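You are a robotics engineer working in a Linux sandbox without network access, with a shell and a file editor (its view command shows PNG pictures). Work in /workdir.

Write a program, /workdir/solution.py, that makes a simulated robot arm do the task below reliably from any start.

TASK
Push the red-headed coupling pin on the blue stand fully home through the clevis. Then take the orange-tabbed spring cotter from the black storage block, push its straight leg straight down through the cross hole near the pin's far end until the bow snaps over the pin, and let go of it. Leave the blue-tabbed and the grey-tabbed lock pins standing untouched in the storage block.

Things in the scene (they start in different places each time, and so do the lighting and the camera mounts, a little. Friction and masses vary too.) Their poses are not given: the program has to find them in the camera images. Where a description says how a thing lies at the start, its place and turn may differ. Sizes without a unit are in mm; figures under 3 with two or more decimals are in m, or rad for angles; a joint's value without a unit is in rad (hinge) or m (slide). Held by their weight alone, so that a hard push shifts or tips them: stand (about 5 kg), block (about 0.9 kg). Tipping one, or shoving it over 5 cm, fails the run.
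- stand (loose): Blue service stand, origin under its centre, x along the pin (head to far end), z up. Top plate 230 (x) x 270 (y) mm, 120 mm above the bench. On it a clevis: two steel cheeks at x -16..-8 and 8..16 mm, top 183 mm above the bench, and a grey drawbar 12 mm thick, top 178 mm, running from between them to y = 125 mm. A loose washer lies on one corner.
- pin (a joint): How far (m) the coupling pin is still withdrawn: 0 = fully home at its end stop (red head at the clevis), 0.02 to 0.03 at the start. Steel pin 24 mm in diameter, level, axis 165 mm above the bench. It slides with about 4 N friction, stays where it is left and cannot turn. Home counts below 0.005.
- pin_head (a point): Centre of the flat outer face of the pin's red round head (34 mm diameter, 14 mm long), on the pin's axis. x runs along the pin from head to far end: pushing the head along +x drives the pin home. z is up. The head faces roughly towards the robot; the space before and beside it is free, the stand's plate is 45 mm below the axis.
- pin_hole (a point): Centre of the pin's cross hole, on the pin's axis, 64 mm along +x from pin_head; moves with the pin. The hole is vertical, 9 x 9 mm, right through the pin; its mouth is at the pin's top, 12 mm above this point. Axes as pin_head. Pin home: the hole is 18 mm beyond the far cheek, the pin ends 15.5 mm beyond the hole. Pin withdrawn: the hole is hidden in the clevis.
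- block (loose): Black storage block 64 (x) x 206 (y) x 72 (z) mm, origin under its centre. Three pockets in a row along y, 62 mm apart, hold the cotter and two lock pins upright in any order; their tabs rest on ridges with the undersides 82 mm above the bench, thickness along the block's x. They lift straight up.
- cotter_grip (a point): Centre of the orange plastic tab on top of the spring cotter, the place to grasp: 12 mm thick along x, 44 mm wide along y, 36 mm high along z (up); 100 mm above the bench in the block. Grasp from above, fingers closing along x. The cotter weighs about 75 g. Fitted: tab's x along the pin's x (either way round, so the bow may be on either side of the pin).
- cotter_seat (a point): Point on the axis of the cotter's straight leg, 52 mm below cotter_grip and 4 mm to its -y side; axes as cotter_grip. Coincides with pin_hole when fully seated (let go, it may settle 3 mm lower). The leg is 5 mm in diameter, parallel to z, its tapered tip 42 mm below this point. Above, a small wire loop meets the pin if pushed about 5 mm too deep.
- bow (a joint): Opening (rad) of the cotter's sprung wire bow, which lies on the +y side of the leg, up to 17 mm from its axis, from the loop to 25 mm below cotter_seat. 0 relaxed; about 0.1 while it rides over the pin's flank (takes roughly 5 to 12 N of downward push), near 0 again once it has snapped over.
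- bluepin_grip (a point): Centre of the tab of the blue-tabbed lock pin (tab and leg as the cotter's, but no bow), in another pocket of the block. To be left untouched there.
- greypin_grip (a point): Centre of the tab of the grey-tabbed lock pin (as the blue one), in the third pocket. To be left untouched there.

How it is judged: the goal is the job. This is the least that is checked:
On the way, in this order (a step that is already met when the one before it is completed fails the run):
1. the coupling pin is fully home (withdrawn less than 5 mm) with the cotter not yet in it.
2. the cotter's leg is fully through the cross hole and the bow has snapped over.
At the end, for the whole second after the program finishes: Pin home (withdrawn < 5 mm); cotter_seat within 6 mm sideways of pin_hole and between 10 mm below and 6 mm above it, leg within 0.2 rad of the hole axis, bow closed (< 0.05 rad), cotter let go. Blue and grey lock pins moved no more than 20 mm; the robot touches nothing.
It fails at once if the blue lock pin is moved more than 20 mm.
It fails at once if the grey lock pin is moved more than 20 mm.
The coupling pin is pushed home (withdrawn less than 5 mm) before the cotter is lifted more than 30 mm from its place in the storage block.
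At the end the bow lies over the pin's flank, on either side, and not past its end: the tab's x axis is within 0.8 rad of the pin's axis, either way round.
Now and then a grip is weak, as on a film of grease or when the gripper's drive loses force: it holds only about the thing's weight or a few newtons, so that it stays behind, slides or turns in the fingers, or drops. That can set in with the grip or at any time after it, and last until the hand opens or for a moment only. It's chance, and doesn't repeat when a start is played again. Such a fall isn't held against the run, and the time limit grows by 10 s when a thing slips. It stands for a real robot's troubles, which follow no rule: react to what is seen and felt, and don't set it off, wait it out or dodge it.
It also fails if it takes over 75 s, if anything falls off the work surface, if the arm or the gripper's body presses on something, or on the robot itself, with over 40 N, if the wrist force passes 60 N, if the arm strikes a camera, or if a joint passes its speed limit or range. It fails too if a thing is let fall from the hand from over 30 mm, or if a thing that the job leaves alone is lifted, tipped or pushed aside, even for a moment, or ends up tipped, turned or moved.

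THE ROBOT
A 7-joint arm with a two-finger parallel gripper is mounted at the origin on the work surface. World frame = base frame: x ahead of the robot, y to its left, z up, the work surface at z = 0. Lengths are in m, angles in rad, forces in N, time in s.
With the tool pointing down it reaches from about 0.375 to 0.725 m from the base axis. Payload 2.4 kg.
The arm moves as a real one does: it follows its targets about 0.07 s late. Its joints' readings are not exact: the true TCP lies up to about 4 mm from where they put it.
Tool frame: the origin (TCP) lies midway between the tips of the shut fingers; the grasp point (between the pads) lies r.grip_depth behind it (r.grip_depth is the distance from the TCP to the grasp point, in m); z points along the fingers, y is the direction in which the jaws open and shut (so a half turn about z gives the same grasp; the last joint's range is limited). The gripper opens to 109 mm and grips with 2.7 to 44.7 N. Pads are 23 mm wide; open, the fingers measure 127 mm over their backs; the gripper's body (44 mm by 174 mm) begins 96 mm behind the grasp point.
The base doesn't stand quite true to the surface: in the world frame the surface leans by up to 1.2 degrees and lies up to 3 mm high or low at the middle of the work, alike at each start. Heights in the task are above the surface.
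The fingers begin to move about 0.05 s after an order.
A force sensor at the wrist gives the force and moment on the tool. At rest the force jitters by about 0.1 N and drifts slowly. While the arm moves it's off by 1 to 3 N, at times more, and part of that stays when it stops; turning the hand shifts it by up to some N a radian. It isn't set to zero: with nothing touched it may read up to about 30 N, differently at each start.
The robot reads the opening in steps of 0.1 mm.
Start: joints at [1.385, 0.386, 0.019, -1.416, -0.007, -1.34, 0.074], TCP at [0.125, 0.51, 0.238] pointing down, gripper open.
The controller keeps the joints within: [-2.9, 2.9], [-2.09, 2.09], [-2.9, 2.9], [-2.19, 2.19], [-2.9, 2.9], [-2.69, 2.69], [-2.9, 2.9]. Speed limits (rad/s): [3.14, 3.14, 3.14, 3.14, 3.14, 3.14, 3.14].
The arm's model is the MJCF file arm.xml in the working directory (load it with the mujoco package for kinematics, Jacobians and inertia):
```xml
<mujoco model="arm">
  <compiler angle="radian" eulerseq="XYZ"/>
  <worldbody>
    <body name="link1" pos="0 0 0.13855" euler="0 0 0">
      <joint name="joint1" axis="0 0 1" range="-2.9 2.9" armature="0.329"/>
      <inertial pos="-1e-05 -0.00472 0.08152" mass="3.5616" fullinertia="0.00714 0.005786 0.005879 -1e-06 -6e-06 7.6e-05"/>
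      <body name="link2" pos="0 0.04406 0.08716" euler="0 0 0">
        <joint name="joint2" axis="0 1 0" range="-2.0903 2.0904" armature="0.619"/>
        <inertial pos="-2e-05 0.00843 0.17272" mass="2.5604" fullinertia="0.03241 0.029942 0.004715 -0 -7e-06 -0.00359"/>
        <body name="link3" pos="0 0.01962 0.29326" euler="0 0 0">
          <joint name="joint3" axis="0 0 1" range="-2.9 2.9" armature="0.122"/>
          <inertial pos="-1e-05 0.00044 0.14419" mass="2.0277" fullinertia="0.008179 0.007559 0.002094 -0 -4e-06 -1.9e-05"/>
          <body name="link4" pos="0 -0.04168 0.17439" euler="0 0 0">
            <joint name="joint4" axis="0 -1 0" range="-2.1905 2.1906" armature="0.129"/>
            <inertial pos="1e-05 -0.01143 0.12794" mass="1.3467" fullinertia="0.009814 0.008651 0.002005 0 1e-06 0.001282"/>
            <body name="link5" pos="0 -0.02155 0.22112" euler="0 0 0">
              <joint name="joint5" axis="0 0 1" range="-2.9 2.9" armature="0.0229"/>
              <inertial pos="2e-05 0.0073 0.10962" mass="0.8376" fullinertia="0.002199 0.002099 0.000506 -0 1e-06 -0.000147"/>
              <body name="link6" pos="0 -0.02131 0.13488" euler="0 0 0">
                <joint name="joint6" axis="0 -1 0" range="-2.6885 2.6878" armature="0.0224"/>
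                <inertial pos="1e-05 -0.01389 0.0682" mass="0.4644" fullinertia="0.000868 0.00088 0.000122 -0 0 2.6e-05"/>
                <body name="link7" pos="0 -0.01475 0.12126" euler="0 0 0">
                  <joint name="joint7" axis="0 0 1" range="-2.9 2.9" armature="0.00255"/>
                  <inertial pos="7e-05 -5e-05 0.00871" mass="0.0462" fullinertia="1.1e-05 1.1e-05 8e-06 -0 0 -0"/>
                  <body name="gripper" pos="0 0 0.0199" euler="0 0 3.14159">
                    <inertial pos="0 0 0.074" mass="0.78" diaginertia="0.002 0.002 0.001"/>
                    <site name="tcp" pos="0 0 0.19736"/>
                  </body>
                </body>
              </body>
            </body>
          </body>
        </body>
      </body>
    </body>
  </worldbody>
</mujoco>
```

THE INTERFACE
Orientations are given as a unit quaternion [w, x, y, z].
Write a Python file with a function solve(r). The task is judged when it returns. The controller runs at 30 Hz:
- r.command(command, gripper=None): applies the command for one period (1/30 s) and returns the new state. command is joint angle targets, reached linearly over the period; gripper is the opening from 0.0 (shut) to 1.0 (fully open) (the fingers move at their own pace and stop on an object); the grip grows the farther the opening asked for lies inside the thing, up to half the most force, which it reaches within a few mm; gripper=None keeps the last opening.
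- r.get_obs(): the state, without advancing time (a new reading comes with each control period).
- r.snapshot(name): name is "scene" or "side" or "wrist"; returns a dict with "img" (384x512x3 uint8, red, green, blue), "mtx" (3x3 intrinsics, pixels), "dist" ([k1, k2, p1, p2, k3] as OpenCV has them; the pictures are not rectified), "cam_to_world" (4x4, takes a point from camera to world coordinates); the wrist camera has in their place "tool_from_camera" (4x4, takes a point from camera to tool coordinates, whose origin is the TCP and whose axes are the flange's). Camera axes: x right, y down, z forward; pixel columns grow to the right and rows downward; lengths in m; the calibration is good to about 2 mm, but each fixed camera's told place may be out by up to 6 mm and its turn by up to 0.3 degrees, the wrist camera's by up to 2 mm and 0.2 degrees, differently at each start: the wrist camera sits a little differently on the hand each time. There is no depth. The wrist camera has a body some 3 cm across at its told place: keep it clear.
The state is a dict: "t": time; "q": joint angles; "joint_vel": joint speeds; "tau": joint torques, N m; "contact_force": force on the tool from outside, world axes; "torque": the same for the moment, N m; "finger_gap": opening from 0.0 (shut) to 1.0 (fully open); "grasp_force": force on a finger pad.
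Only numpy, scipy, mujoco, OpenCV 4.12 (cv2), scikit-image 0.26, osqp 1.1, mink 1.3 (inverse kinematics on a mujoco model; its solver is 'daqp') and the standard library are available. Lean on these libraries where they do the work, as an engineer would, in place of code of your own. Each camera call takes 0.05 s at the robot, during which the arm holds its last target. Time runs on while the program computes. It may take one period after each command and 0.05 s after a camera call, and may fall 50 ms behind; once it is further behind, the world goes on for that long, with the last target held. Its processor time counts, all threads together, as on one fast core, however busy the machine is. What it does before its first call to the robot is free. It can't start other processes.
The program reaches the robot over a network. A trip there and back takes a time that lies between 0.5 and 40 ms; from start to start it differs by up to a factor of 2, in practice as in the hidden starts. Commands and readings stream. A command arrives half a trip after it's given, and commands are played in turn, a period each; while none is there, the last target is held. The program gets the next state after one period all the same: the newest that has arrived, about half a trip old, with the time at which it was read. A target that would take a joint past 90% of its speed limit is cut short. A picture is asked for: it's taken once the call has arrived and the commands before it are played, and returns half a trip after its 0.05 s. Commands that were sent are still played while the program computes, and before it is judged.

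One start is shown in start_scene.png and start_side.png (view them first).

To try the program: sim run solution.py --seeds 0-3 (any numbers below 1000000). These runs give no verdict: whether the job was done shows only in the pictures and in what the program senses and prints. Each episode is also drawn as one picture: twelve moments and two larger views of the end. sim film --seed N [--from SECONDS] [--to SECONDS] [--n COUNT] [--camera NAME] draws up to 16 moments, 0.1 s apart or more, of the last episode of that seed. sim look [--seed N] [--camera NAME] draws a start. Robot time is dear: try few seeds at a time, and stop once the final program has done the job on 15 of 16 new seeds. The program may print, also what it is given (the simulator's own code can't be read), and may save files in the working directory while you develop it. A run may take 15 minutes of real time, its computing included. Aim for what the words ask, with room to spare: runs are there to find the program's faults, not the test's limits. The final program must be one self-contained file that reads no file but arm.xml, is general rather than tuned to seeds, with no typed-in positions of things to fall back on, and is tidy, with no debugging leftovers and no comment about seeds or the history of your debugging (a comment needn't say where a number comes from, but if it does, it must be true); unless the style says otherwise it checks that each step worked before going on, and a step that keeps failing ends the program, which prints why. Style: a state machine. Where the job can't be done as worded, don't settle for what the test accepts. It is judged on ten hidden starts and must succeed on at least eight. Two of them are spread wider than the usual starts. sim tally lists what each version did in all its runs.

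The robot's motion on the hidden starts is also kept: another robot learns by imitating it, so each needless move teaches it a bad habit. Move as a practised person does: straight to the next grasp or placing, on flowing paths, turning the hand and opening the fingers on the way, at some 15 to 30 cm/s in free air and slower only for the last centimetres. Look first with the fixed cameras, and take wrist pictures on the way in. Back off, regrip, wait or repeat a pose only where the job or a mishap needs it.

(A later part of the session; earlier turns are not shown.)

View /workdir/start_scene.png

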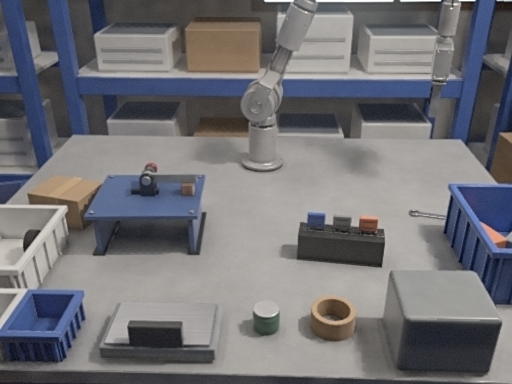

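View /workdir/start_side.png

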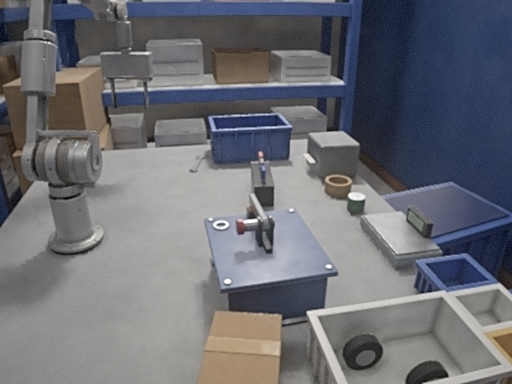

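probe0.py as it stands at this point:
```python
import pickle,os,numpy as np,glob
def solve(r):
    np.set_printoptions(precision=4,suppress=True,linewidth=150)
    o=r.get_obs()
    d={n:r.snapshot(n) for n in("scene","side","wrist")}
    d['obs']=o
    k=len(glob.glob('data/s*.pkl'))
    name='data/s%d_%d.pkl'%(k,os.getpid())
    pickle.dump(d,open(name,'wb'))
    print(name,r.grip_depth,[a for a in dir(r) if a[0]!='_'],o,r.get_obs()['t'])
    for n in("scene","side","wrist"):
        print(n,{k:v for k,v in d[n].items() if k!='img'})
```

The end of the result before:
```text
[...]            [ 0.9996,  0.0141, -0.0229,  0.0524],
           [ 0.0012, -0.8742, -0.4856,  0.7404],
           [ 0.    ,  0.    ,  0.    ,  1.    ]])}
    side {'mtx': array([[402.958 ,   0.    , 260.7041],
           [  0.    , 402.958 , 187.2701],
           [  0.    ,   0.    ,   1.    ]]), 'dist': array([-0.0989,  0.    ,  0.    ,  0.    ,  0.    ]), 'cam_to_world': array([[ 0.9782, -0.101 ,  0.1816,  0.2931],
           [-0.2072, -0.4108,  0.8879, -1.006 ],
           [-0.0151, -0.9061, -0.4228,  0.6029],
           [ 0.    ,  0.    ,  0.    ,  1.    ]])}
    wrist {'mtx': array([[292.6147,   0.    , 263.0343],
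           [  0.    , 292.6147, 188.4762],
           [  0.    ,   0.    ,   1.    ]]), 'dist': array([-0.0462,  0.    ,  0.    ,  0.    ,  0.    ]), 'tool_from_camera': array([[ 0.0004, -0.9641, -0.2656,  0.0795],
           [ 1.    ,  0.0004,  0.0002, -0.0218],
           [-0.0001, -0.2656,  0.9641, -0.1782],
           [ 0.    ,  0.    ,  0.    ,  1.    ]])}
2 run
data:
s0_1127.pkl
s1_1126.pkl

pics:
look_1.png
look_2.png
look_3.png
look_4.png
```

```bash
cd /workdir; mv data/s1_1126.pkl data/seed0.pkl; mv data/s0_1127.pkl data/seed1.pkl; cat > v.py <<'E'
import pickle,cv2,numpy as np
rows=[]
for s,(a,b) in enumerate([((70,140),(190,140)),((80,150),(190,140))]):
    d=pickle.load(open(f'data/seed{s}.pkl','rb'))
    im=d['scene']['img'][a[1]:a[1]+150,a[0]:a[0]+330]
    im2=d['side']['img'][b[1]:b[1]+150,b[0]:b[0]+170]
    rows.append(cv2.resize(np.hstack([im,im2]),None,fx=3.6,fy=3.6,interpolation=cv2.INTER_CUBIC))
cv2.imwrite('pics/v.png',np.vstack(rows)[...,::-1])
E
python v.py
```

View /workdir/pics/v.png

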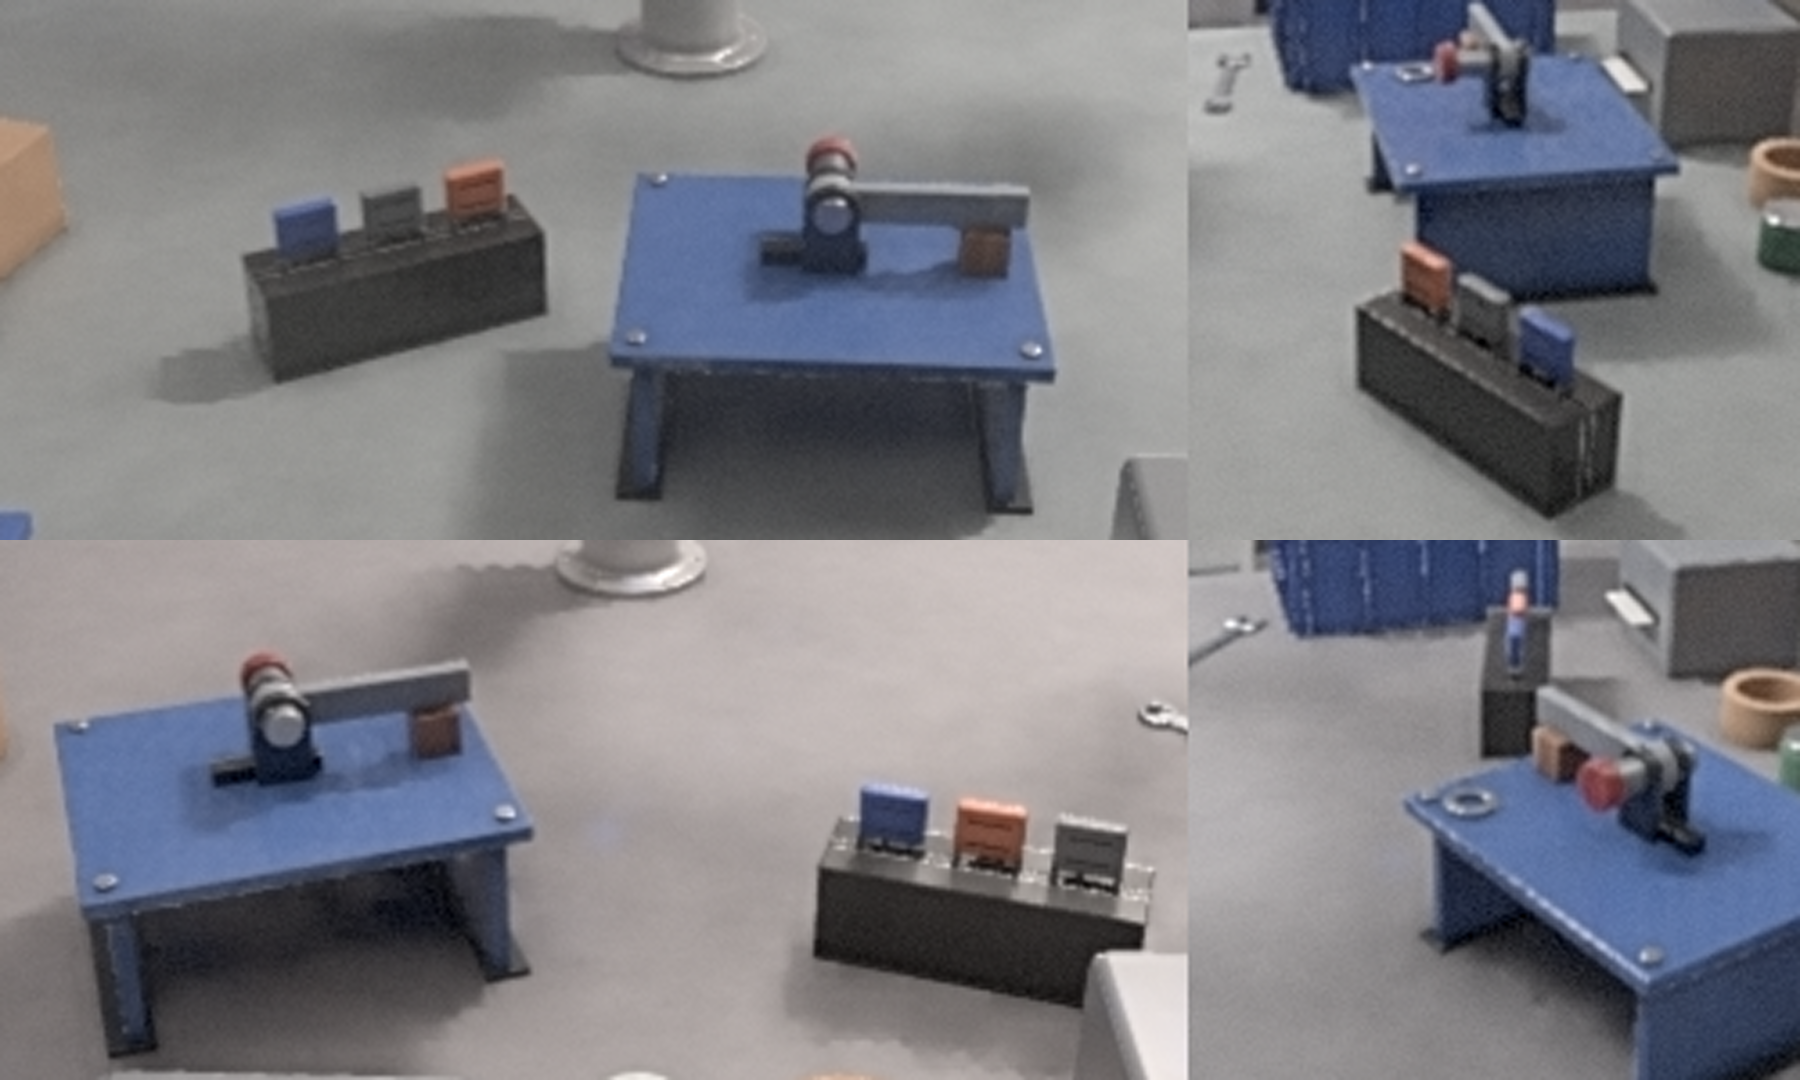

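```bash
cd /workdir; cat > probe0.py <<'E'
import pickle,os,numpy as np
def solve(r):
    d={n:r.snapshot(n) for n in("scene","side")}
    name='data/p%d.pkl'%int(abs(d['scene']['cam_to_world'][1,3])*1e7)
    pickle.dump(d,open(name,'wb'))
    print(name)
E
sim run probe0.py --seeds 2-11 | tee log.txt | grep -c data
python - <<'E'
import re,os,pickle,cv2,numpy as np
t=open('log.txt').read()
for s,f in re.findall(r'seed (\d+):.*?(data/p\d+.pkl)',t,re.S): os.rename(f,f'data/seed{s}.pkl')
ims=[]
for s in range(12):
    d=pickle.load(open(f'data/seed{s}.pkl','rb'))
    ims.append(np.hstack([d['scene']['img'][110:330,20:500],d['side']['img'][110:330,130:430]]))
cv2.imwrite('pics/v.png',np.vstack([np.hstack(ims[i:i+2]) for i in range(0,12,2)])[...,::-1])
E
```

View /workdir/pics/v.png

```text
10
```

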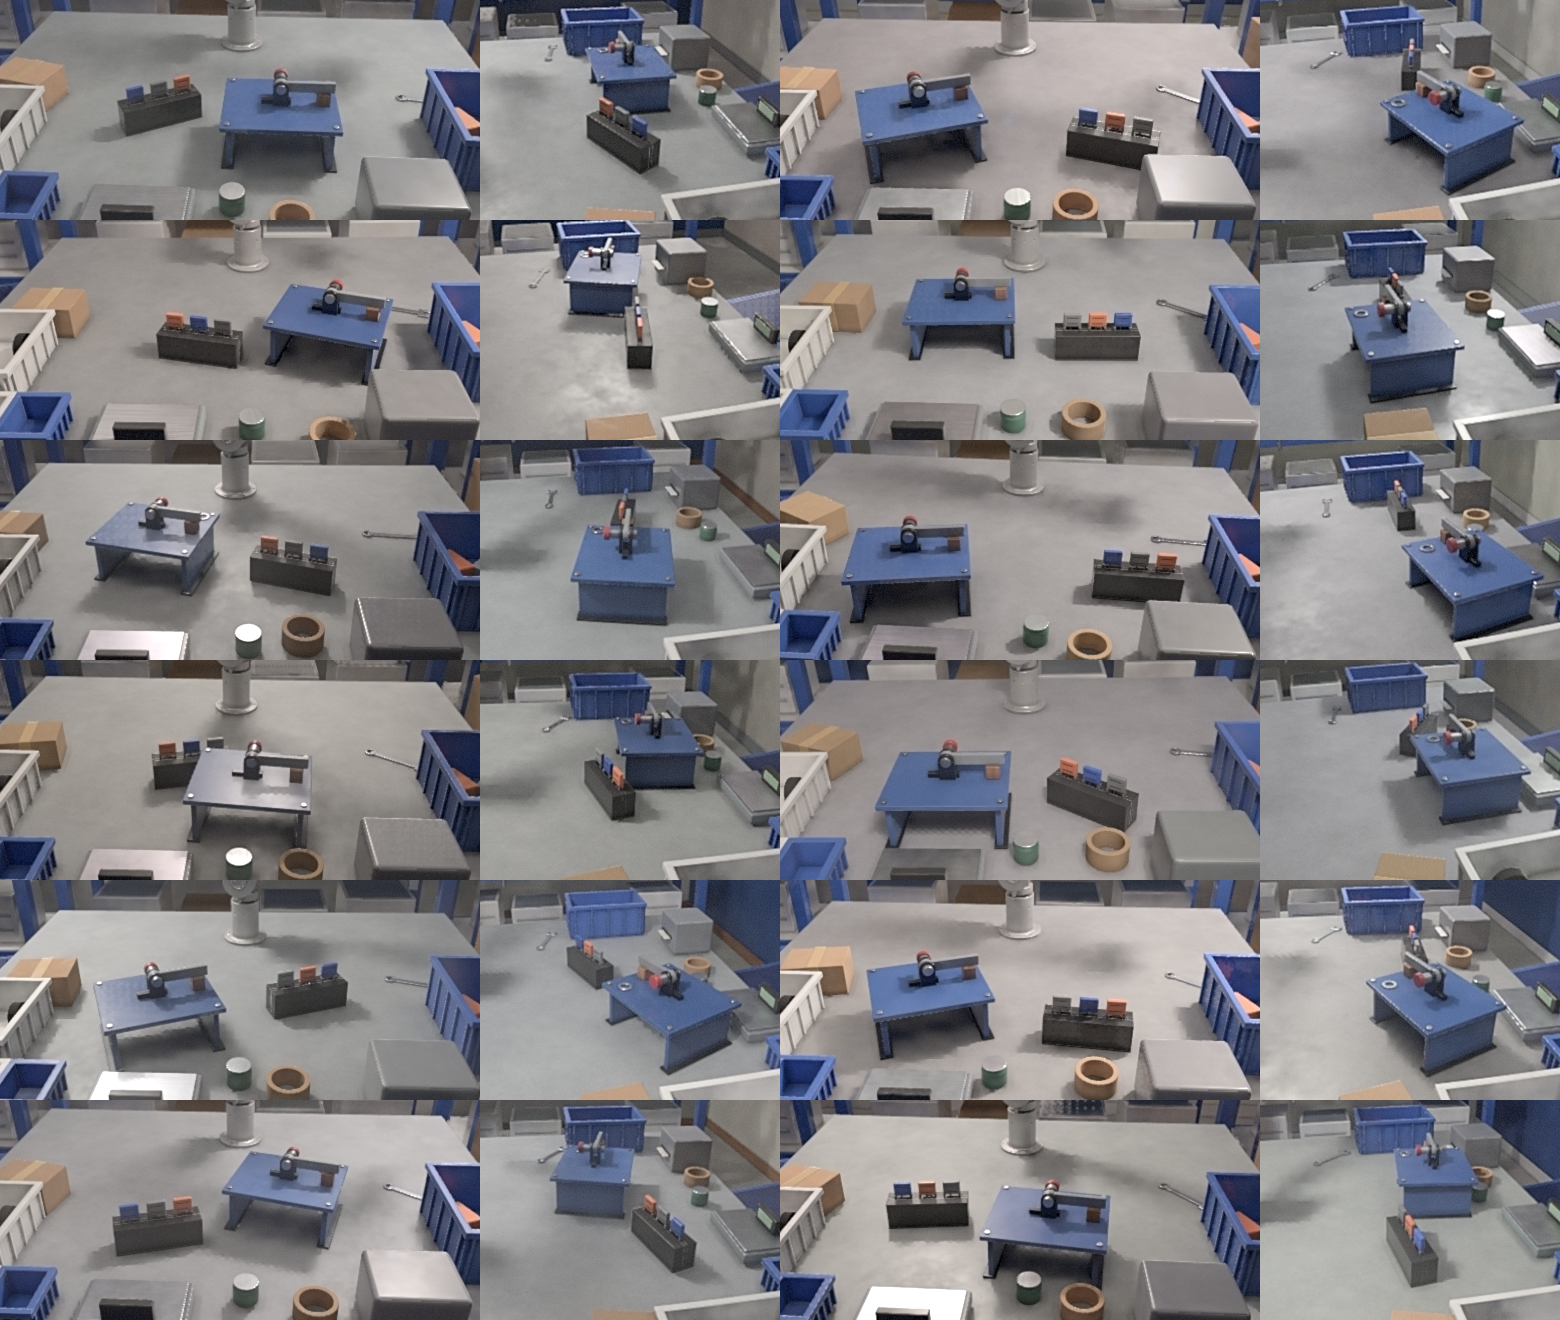

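```bash
cd /workdir; cat > base.py <<'E'
import cv2, mink, mujoco, numpy as np
from scipy.spatial.transform import Rotation as Rot
cv2.setNumThreads(1)
DT = 1/30
def pose(p=(0,0,0), yaw=0.0):
    T=np.eye(4); T[:3,:3]=Rot.from_euler('z',yaw).as_matrix(); T[:3,3]=p; return T
def apply(T,p): return np.asarray(p)@T[:3,:3].T+T[:3,3]
def inv(T): return np.linalg.inv(T)
class View:
    def __init__(s,shot,T):
        s.img=shot['img'].astype(np.float32); s.K=np.asarray(shot['mtx']); s.k1=shot['dist'][0]; s.T=np.asarray(T); s.Ti=inv(s.T)
    def project(s,p):
        c=apply(s.Ti,p); n=c[...,:2]/np.maximum(c[...,2:],1e-3)
        r2=np.minimum((n*n).sum(-1,keepdims=True),2.5)
        return n*(1+s.k1*r2)*np.diag(s.K)[:2]+s.K[:2,2]
    def sample(s,m,p):
        uv=s.project(p).astype(np.float32)
        return cv2.remap(m,uv[...,0],uv[...,1],cv2.INTER_LINEAR)
def ramp(x,a,b): return np.clip((x-a)/(b-a),0,1)
def colours(img):
    r,g,b=cv2.split(cv2.GaussianBlur(img,(0,0),0.7))
    warm=(r-np.maximum(g,b))/(r+10); hue=(g-b)/(np.maximum(r-b,1))
    return dict(blue=ramp((b-np.maximum(r,g))/(b+10),0.04,0.2),
      red=ramp(warm,0.15,0.35)*ramp(hue,0.2,0.08),
      orange=ramp(warm,0.2,0.35)*ramp(hue,0.05,0.15)*ramp(hue,0.5,0.38),
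      dark=ramp(np.maximum(r,np.maximum(g,b)),100,65))
E
cat > v.py <<'E'
from base import *
import pickle
ims=[]
for s in range(12):
    d=pickle.load(open(f'data/seed{s}.pkl','rb'))
    im=np.hstack([d['scene']['img'][110:330,20:500],d['side']['img'][110:330,130:430]]).astype(np.float32)
    c=colours(im)
    ims.append(np.clip(255*np.dstack([c['red']+c['orange']+.3*c['dark'],c['orange']+.3*c['dark'],c['blue']+.3*c['dark']]),0,255).astype(np.uint8))
cv2.imwrite('pics/v.png',np.vstack([np.hstack(ims[i:i+2]) for i in range(0,12,2)])[...,::-1])
E
python v.py
```

View /workdir/pics/v.png

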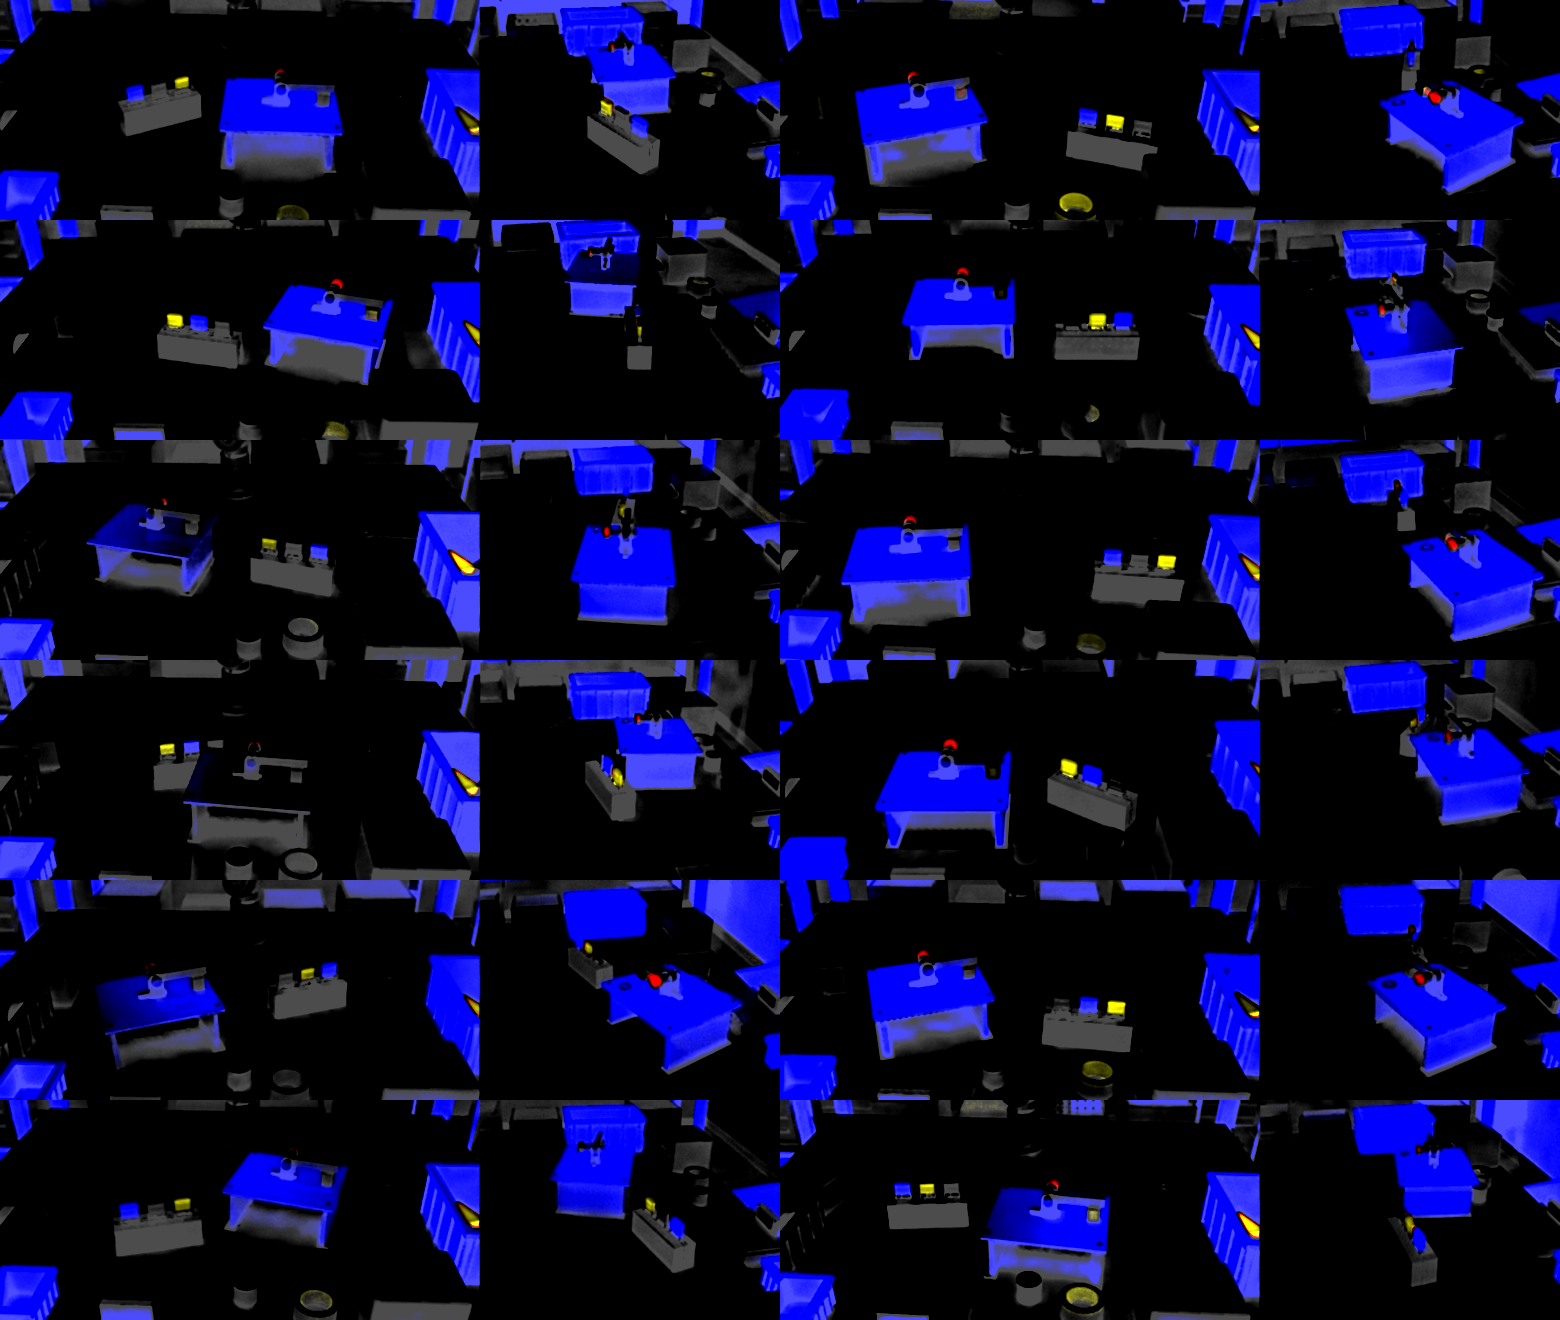

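```bash
cd /workdir; cat >> base.py <<'E'

class PlanView:
    """A picture redrawn from above on a level plane, for sliding templates over."""
    def __init__(s, view, z, lo, hi, cell, margin):
        s.cell=cell; s.pad=int(margin/cell)+1
        s.shape=tuple(np.round((np.array(hi)-lo)/cell).astype(int)+1)
        i,j=np.mgrid[-s.pad:s.shape[0]+s.pad,-s.pad:s.shape[1]+s.pad].astype(np.float32)
        uv=view.project(np.dstack([lo[0]+i*cell,lo[1]+j*cell,np.full_like(i,z)])).astype(np.float32)
        img=cv2.remap(view.img,uv,None,cv2.INTER_LINEAR,borderMode=cv2.BORDER_REPLICATE)
        s.seen=((uv>1)&(uv<np.array(view.img.shape[1::-1])-2)).all(-1).astype(np.float32)
        s.colour={k:v*s.seen for k,v in colours(img).items()}
        g=cv2.GaussianBlur(np.log(img+20),(0,0),0.8)
        gx,gy=cv2.Sobel(g,-1,0,1,scale=1/8),cv2.Sobel(g,-1,1,0,scale=1/8)
        s.J=[(a*b).sum(-1)*s.seen for a,b in((gx,gx),(gx,gy),(gy,gy))]
    def edges(s,yaw):
        c,n=np.float32(np.cos(yaw)),np.float32(np.sin(yaw))
        a=np.abs(c*c*s.J[0]+2*c*n*s.J[1]+n*n*s.J[2])
        a,b=np.sqrt(a),np.sqrt(np.abs(s.J[0]+s.J[2]-a))
        return [cv2.blur(cv2.dilate(np.clip(e/0.06,0,1),np.ones((2,2))),(2,2),anchor=(0,0)) for e in (a-2*b,b-2*a)]
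    def mean(s,layer,pts,yaw):
        R=np.array([[np.cos(yaw),np.sin(yaw)],[-np.sin(yaw),np.cos(yaw)]])
        out=np.zeros(s.shape,np.float32)
        for i,j in np.round(np.array(pts)@R/s.cell).astype(int)+s.pad:
            out+=layer[i:i+s.shape[0],j:j+s.shape[1]]
        return out/len(pts)
    def outline(s,hx,hy,yaw):
        ex,ey=s.edges(yaw); u=np.linspace(-.92,.92,10)
        sides=[s.mean(ex,[(k*hx,v*hy) for v in u],yaw) for k in(-1,1)]+[s.mean(ey,[(v*hx,k*hy) for v in u],yaw) for k in(-1,1)]
        w=hy/(hx+hy)/2
        return w*(sides[0]+sides[1])+(0.5-w)*(sides[2]+sides[3])
def lattice(hx,hy,nx,ny): return [(x,y) for x in np.linspace(-hx,hx,nx) for y in np.linspace(-hy,hy,ny)]
def spread(a,n): return cv2.dilate(a,np.ones((n,n))) if n>1 else a
def find_stand(views,lo,hi,yaws,cell=0.005,slack=3):
    P=[(PlanView(v,0.12,lo,hi,cell,0.2),PlanView(v,0.17,lo,hi,cell,0.07)) for v in views]
    red=[spread(h.colour['red'],3) for _,h in P]
    best=(-1,)
    for yaw in yaws:
        S=0
        for (p,h),rd in zip(P,red):
            sc=p.outline(.115,.135,yaw)+0.5*p.mean(p.colour['blue'],lattice(.1,.12,4,4),yaw)+0.25*h.mean(rd,[(-.048,0)],yaw)
            S=S+0.5*(sc+spread(sc,slack))/len(P)
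        i=np.unravel_index(S.argmax(),S.shape)
        if S[i]>best[0]: best=(S[i],pose([*(np.array(lo)+np.array(i)*cell),0],yaw))
    return best
def find_block(views,lo,hi,yaws,cell=0.005,slack=3):
    P=[(PlanView(v,0.072,lo,hi,cell,0.12),PlanView(v,0.102,lo,hi,cell,0.09)) for v in views]
    best=(-1,)
    for yaw in yaws:
        body=[0.7*p.outline(.032,.103,yaw)+0.5*p.mean(p.colour['dark'],lattice(.024,.09,2,5),yaw) for p,_ in P]
        tab={(c,k):[t.mean(t.colour[c],lattice(0,.014,1,3)+np.array([0,k*.062]),yaw) for _,t in P] for c in('orange','blue') for k in(-1,0,1)}
        for o in(-1,0,1):
            S=0
            for n in range(len(P)):
                a,b=[tab['blue',k][n] for k in(-1,0,1) if k!=o]
                sc=body[n]+0.7*tab['orange',o][n]+0.4*np.abs(a-b)
                S=S+0.5*(sc+spread(sc,slack))/len(P)
            i=np.unravel_index(S.argmax(),S.shape)
            if S[i]>best[0]: best=(S[i],pose([*(np.array(lo)+np.array(i)*cell),0],yaw),o)
    return best
E
cat > v.py <<'E'
from base import *
import pickle,time
ims=[]
def rect(hx,hy,z): return np.array([[-hx,-hy,z],[hx,-hy,z],[hx,hy,z],[-hx,hy,z]])
for s in range(12):
    d=pickle.load(open(f'data/seed{s}.pkl','rb'))
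    V=[View(d[n],d[n]['cam_to_world']) for n in('scene','side')]
    t=time.process_time()
    a,S=find_stand(V,(.35,-.45),(.8,.45),np.radians(np.arange(-60,61,4)))
    t1=time.process_time()
    b,B,o=find_block(V,(.3,-.45),(.8,.45),np.radians(np.arange(-90,90,6)))
    yw=lambda T:np.degrees(np.arctan2(T[1,0],T[0,0])).round()
    print(s,round(a,2),S[:2,3].round(3),yw(S),round(b,2),B[:2,3].round(3),yw(B),o,round(t1-t,2),round(time.process_time()-t1,2))
    I=[]
    for v in V:
        im=v.img.astype(np.uint8).copy()
        for T,r in((S,rect(.115,.135,.12)),(B,rect(.032,.103,.072)),(B,rect(.006,.022,.118)+[0,o*.062,0])):
            cv2.polylines(im,[v.project(apply(T,r)).round().astype(np.int32)],True,(0,255,0))
        I.append(im)
    ims.append(np.hstack([I[0][110:330,20:500],I[1][110:330,130:430]]))
cv2.imwrite('pics/v.png',np.vstack([np.hstack(ims[i:i+2]) for i in range(0,12,2)])[...,::-1])
E
python v.py
```

View /workdir/pics/v.png

```text
0 1.36 [0.575 0.12 ] 0.0 1.62 [ 0.49  -0.185] 24.0 1 0.12 0.07
1 1.51 [ 0.595 -0.21 ] 20.0 1.29 [0.625 0.245] -12.0 0 0.06 0.07
2 1.26 [0.535 0.23 ] -16.0 1.37 [ 0.57 -0.09] -12.0 -1 0.06 0.07
3 1.45 [ 0.48 -0.15] 4.0 1.5 [0.54  0.195] 6.0 0 0.06 0.07
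4 1.31 [ 0.48 -0.18] -12.0 1.35 [0.545 0.165] -18.0 -1 0.06 0.07
5 1.48 [ 0.63  -0.235] 8.0 1.37 [0.58 0.3 ] 0.0 1 0.06 0.07
6 1.14 [0.635 0.06 ] -4.0 1.41 [ 0.475 -0.1  ] 6.0 -1 0.06 0.07
7 1.48 [ 0.64  -0.145] 0.0 1.46 [0.61  0.175] -36.0 -1 0.06 0.07
8 1.22 [ 0.61 -0.19] 20.0 1.22 [0.46  0.175] 18.0 0 0.06 0.07
9 1.49 [ 0.575 -0.195] 20.0 1.26 [0.615 0.19 ] -6.0 1 0.06 0.07
10 1.26 [0.485 0.15 ] -16.0 1.44 [ 0.615 -0.16 ] 18.0 1 0.06 0.07
11 1.3 [0.62  0.095] -8.0 1.41 [ 0.485 -0.22 ] 6.0 0 0.06 0.07
```

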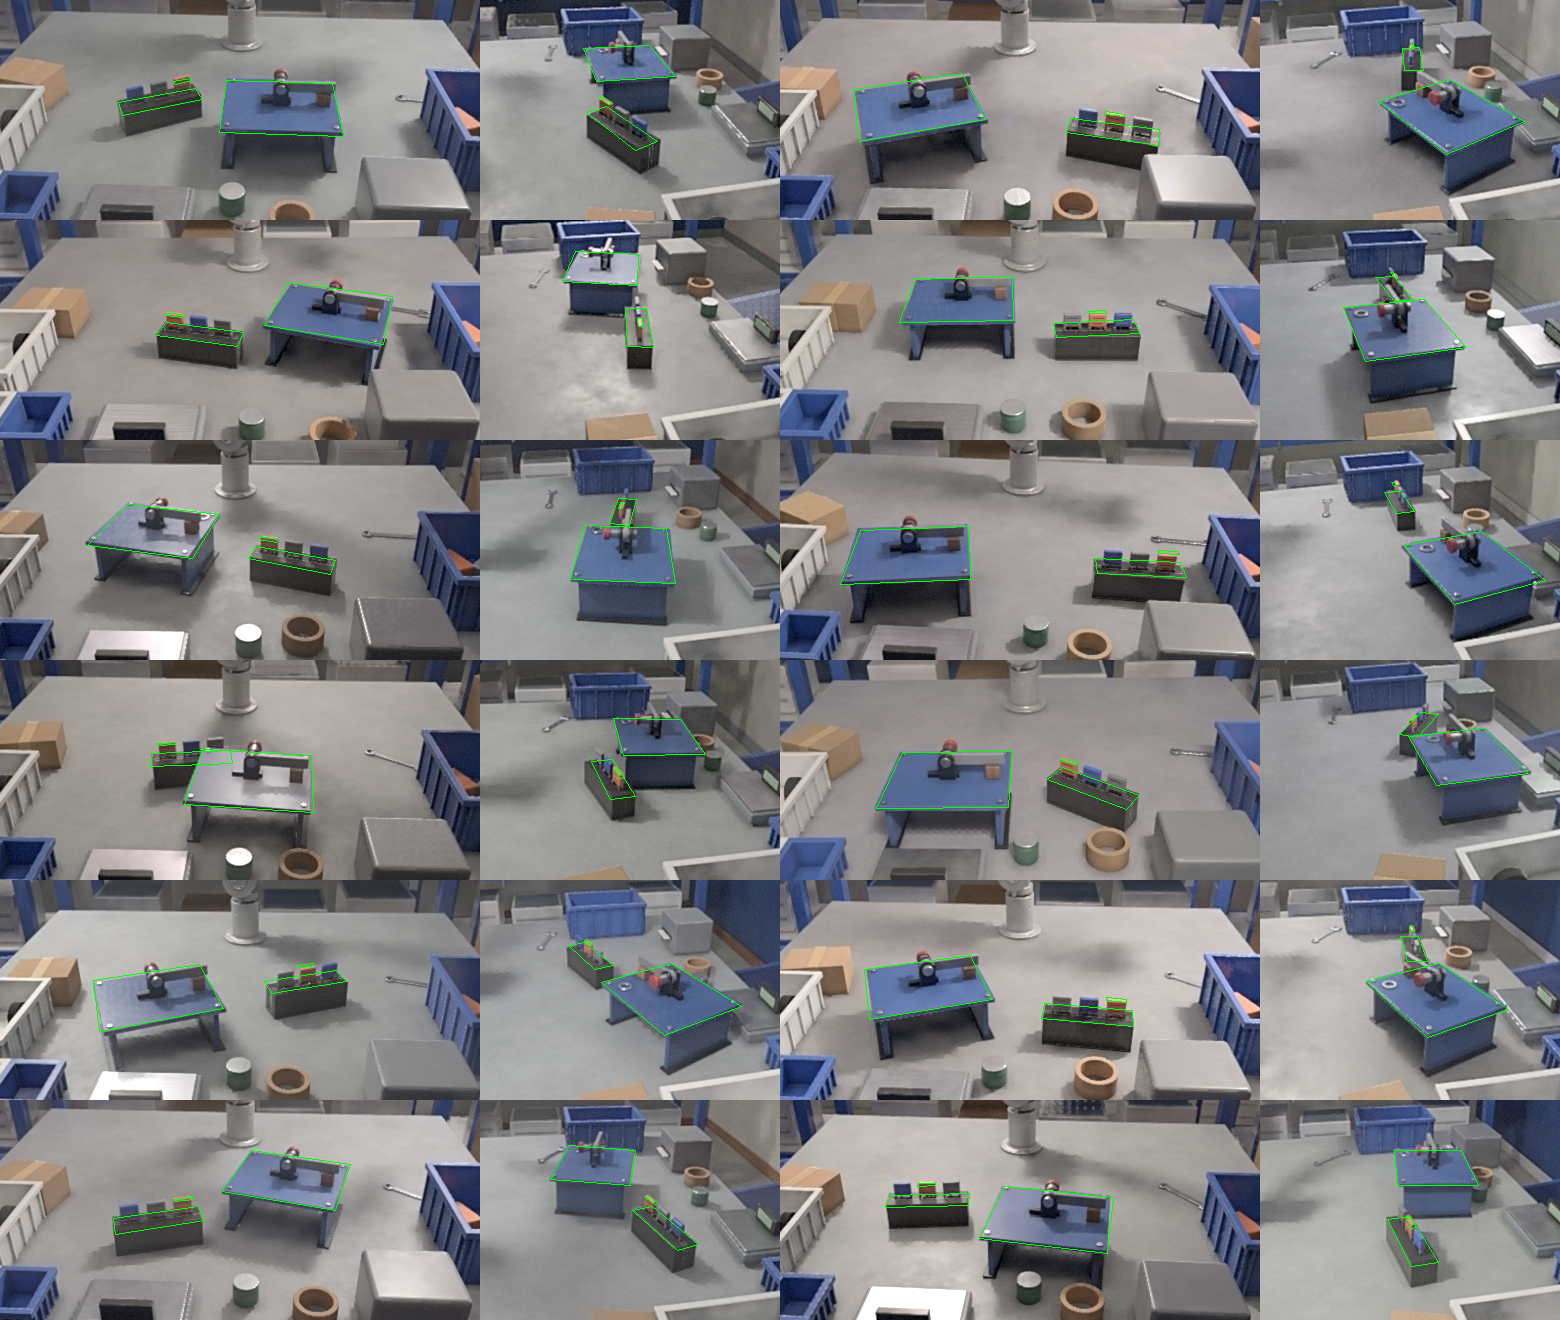

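```bash
cd /workdir; cat > arm.py <<'E'

DOWN=Rot.from_matrix([[0,1,0],[1,0,0],[0,0,-1]])
def hand(p,yaw,lean=0.0,roll=0.0):
    T=np.eye(4); T[:3,:3]=(Rot.from_euler('ZYX',[yaw,roll,-lean])*DOWN).as_matrix(); T[:3,3]=p; return T
def yaw_of(T): return np.arctan2(T[1,0],T[0,0])
def to_coords(T):
    x,y,z=T[:3,3]
    return np.r_[np.hypot(x,y),np.arctan2(y,x),z,(Rot.from_matrix(T[:3,:3])*DOWN.inv()).as_euler('ZYX')]
def from_coords(c): return hand([c[0]*np.cos(c[1]),c[0]*np.sin(c[1]),c[2]],c[3],-c[5],c[4])
class Arm:
    def __init__(s,r):
        s.r=r; m=mujoco.MjModel.from_xml_path('arm.xml')
        s.cfg=mink.Configuration(m); s.fk_cfg=mink.Configuration(m)
        s.task=mink.FrameTask('tcp','site',1.0,0.5); s.post=mink.PostureTask(m,cost=[0,0,3e-2,0,0,0,0],gain=0.05)
        s.post.set_target(np.zeros(7))
        s.limits=[mink.ConfigurationLimit(m,min_distance_from_limits=0.03)]
        s.obs=r.get_obs(); s.cfg.update(s.obs['q']); s.base=to_coords(s.tcp()); s.strokes=[]; s.clock=0; s.grip=1.0; s.log=[]
    def tcp(s):
        s.fk_cfg.update(s.obs['q']); return s.fk_cfg.get_transform_frame_to_world('tcp','site').as_matrix()
    def goal(s): return s.base+sum(k[0] for k in s.strokes)
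    def add(s,T,speed,ramp_t=0.35,overlap=0.0):
        g=s.goal(); d=to_coords(T)-g
        L=max(np.linalg.norm(d[:3]*[1,g[0]+d[0]/2,1])/speed,np.linalg.norm(d[3:])/1.2,ramp_t)
        start=max([s.clock]+[k[1]+k[2]+k[3]-overlap for k in s.strokes])
        s.strokes.append((d,start,L,ramp_t))
    def coords(s):
        c=s.base.copy()
        for d,t0,L,a in s.strokes:
            def f(t):
                u=np.clip(t/a,0,1); return a*(u**3-u**4/2)+max(t-a,0)
            t=s.clock-t0; c+=d*(f(t)-f(t-L))/L
        return c
    def halt(s): s.base=s.coords(); s.strokes=[]
    def step(s):
        s.clock+=DT; T=from_coords(s.coords())
        s.task.set_target(mink.SE3.from_matrix(T))
        for _ in range(2):
            s.cfg.integrate_inplace(mink.solve_ik(s.cfg,[s.task,s.post],DT,'daqp',damping=1e-6,limits=s.limits),DT)
        s.obs=s.r.command(s.cfg.q,s.grip)
        s.log.append((s.obs,T,s.tcp()))
    def run(s,stop=None):
        while any(s.clock<k[1]+k[2]+k[3] for k in s.strokes):
            s.step()
            if stop and stop(): s.halt(); return True
        s.halt(); return False
    def wait(s,t):
        for _ in range(round(t/DT)): s.step()
E
cat > p1.py <<'E'
def solve(r):
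    import pickle
    A=Arm(r); D={}
    def snap(k,names=('wrist',)):
        for n in names:
            o0=A.obs; sh=r.snapshot(n); A.obs=r.get_obs(); T=A.tcp()
            D[k+'_'+n]=(sh,T,o0,A.obs)
            v=View(sh,T@sh['tool_from_camera'] if n=='wrist' else sh['cam_to_world'])
        return v
    V=[snap('start',(n,)) for n in('scene','side')]
    a,S=find_stand(V,(.35,-.45),(.8,.45),np.radians(np.arange(-60,61,4)))
    b,B,o=find_block(V,(.3,-.45),(.8,.45),np.radians(np.arange(-90,90,6)))
    A.grip=0
    A.add(hand(apply(S,[-.09,0,.25]),yaw_of(S)),.3,.5); A.run()
    v=snap('hover')
    a,S1=find_stand([v],S[:2,3]-.03,S[:2,3]+.03,yaw_of(S)+np.radians(np.arange(-6,6.1,1)),.002,1)
    print('stand',a,S[:2,3],S1[:2,3],yaw_of(S),yaw_of(S1)); S=S1; y=yaw_of(S)
    A.add(hand(apply(S,[-.085,0,.158]),y),.2); A.run(); snap('pre')
    A.wait(.2); f0=A.obs['contact_force']
    A.add(hand(apply(S,[-.02,0,.158]),y),.015,.2)
    print(A.run(lambda:(f0-A.obs['contact_force'])@S[:3,0]>11),apply(inv(S),A.tcp()[:3,3]))
    A.wait(.3); snap('pushed')
    p=apply(inv(S),A.tcp()[:3,3])
    A.add(hand(apply(S,p-[.008,0,0]),y),.1,.2);A.add(hand(apply(S,[p[0]-.008,0,.21]),y),.2,overlap=.2);A.run(); snap('up')
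    L=np.radians(15)
    A.grip=.45
    A.add(hand(apply(B,[0,o*.062+.02,.21]),yaw_of(B),L),.3); A.run(); v=snap('b0')
    A.add(hand(apply(B,[0,o*.062+.012,.15]),yaw_of(B),L),.3); A.run(); v=snap('b1')
    b,B1,o=find_block([v],B[:2,3]-.03,B[:2,3]+.03,yaw_of(B)+np.radians(np.arange(-10,10.1,1)),.002,1)
    print('block',b,B[:2,3],B1[:2,3],yaw_of(B),yaw_of(B1)); B=B1
    def at(p,y):
        T=hand(p,y,L); T[:3,3]+=T[:3,2]*r.grip_depth; return T
    A.add(at(apply(B,[0,o*.062,.103]),yaw_of(B)),.1); A.run(); snap('b2')
    A.grip=0; A.wait(.8); snap('b3')
    A.add(at(apply(B,[0,o*.062,.30]),yaw_of(B)),.15); A.run(); snap('lift',('wrist','scene','side'))
    A.add(at(apply(S,[.034,0,.295]),y),.25); A.run(); snap('over',('wrist','scene','side'))
    A.add(at(apply(S,[.034,0,.281]),y),.1); A.run(); snap('over2')
    D['log']=A.log; D['S']=S; D['B']=B; D['o']=o
    name='data/q%d.pkl'%int(abs(V[0].T[1,3])*1e7); pickle.dump(D,open(name,'wb')); print(name)
E
cat base.py arm.py p1.py > probe1.py
cat > ren.py <<'E'
import re,os,sys
for s,f in re.findall(r'seed (\d+):.*?(data/q\d+.pkl)',open('log.txt').read(),re.S): os.rename(f,f'data/{sys.argv[1]}{s}.pkl')
E
python -c "
from base import *
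exec(open('arm.py').read())
print(hand([0,0,0],0,.26).round(2))"
```

```text
[[ 0.    1.    0.    0.  ]
 [ 0.97  0.   -0.26  0.  ]
 [-0.26  0.   -0.97  0.  ]
 [ 0.    0.    0.    1.  ]]
```

```bash
cd /workdir; sim run probe1.py --seeds 0-1 | tee log.txt; python ren.py a; cat > v2.py <<'E'
import pickle,sys,cv2,numpy as np
D=pickle.load(open(f'data/{sys.argv[1]}.pkl','rb'))
ims=[]
for k,v in D.items():
    if '_' in k and not k.startswith('start'):
        im=v[0]['img'].copy(); cv2.putText(im,k,(5,15),0,.5,(0,255,0)); ims.append(im)
while len(ims)%4: ims.append(ims[0]*0)
cv2.imwrite('pics/v.png',np.vstack([np.hstack(ims[i:i+4]) for i in range(0,len(ims),4)])[...,::-1])
E
python v2.py a0
```

View /workdir/pics/v.png

```text
seed 0: ran (18.17 s, 0.14 s of it while the program computed)
  peaks (forces smoothed over 0.04 s; joint_speed as a share of its limit): {'wrist_N': 17.19, 'joint_speed': 0.26}
  printed:
    stand 1.6031522 [0.575 0.12 ] [0.583 0.122] 0.0 0.0
    True [-4.23299401e-02 -1.18524636e-04  1.58194695e-01]
    block 2.185757 [ 0.49  -0.185] [ 0.502 -0.195] 0.41887902047863906 0.5061454830783555
    data/q740788.pkl
seed 1: ran (21.13 s, 0.15 s of it while the program computed)
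  peaks (forces smoothed over 0.04 s; joint_speed as a share of its limit): {'wrist_N': 14.84, 'joint_speed': 0.3}
  printed:
    stand 1.4553212 [ 0.595 -0.21 ] [ 0.599 -0.204] 0.34906585039886584 0.36651914291880916
    True [-0.04249338 -0.00068199  0.15807034]
    block 1.9438684 [0.625 0.245] [0.621 0.249] -0.20943951023931953 -0.26179938779914946
    data/q523902.pkl
seed 0 drawn, picture: /workdir/pics/film_14_0.png
seed 1 drawn, picture: /workdir/pics/film_14_1.png
2 run
```

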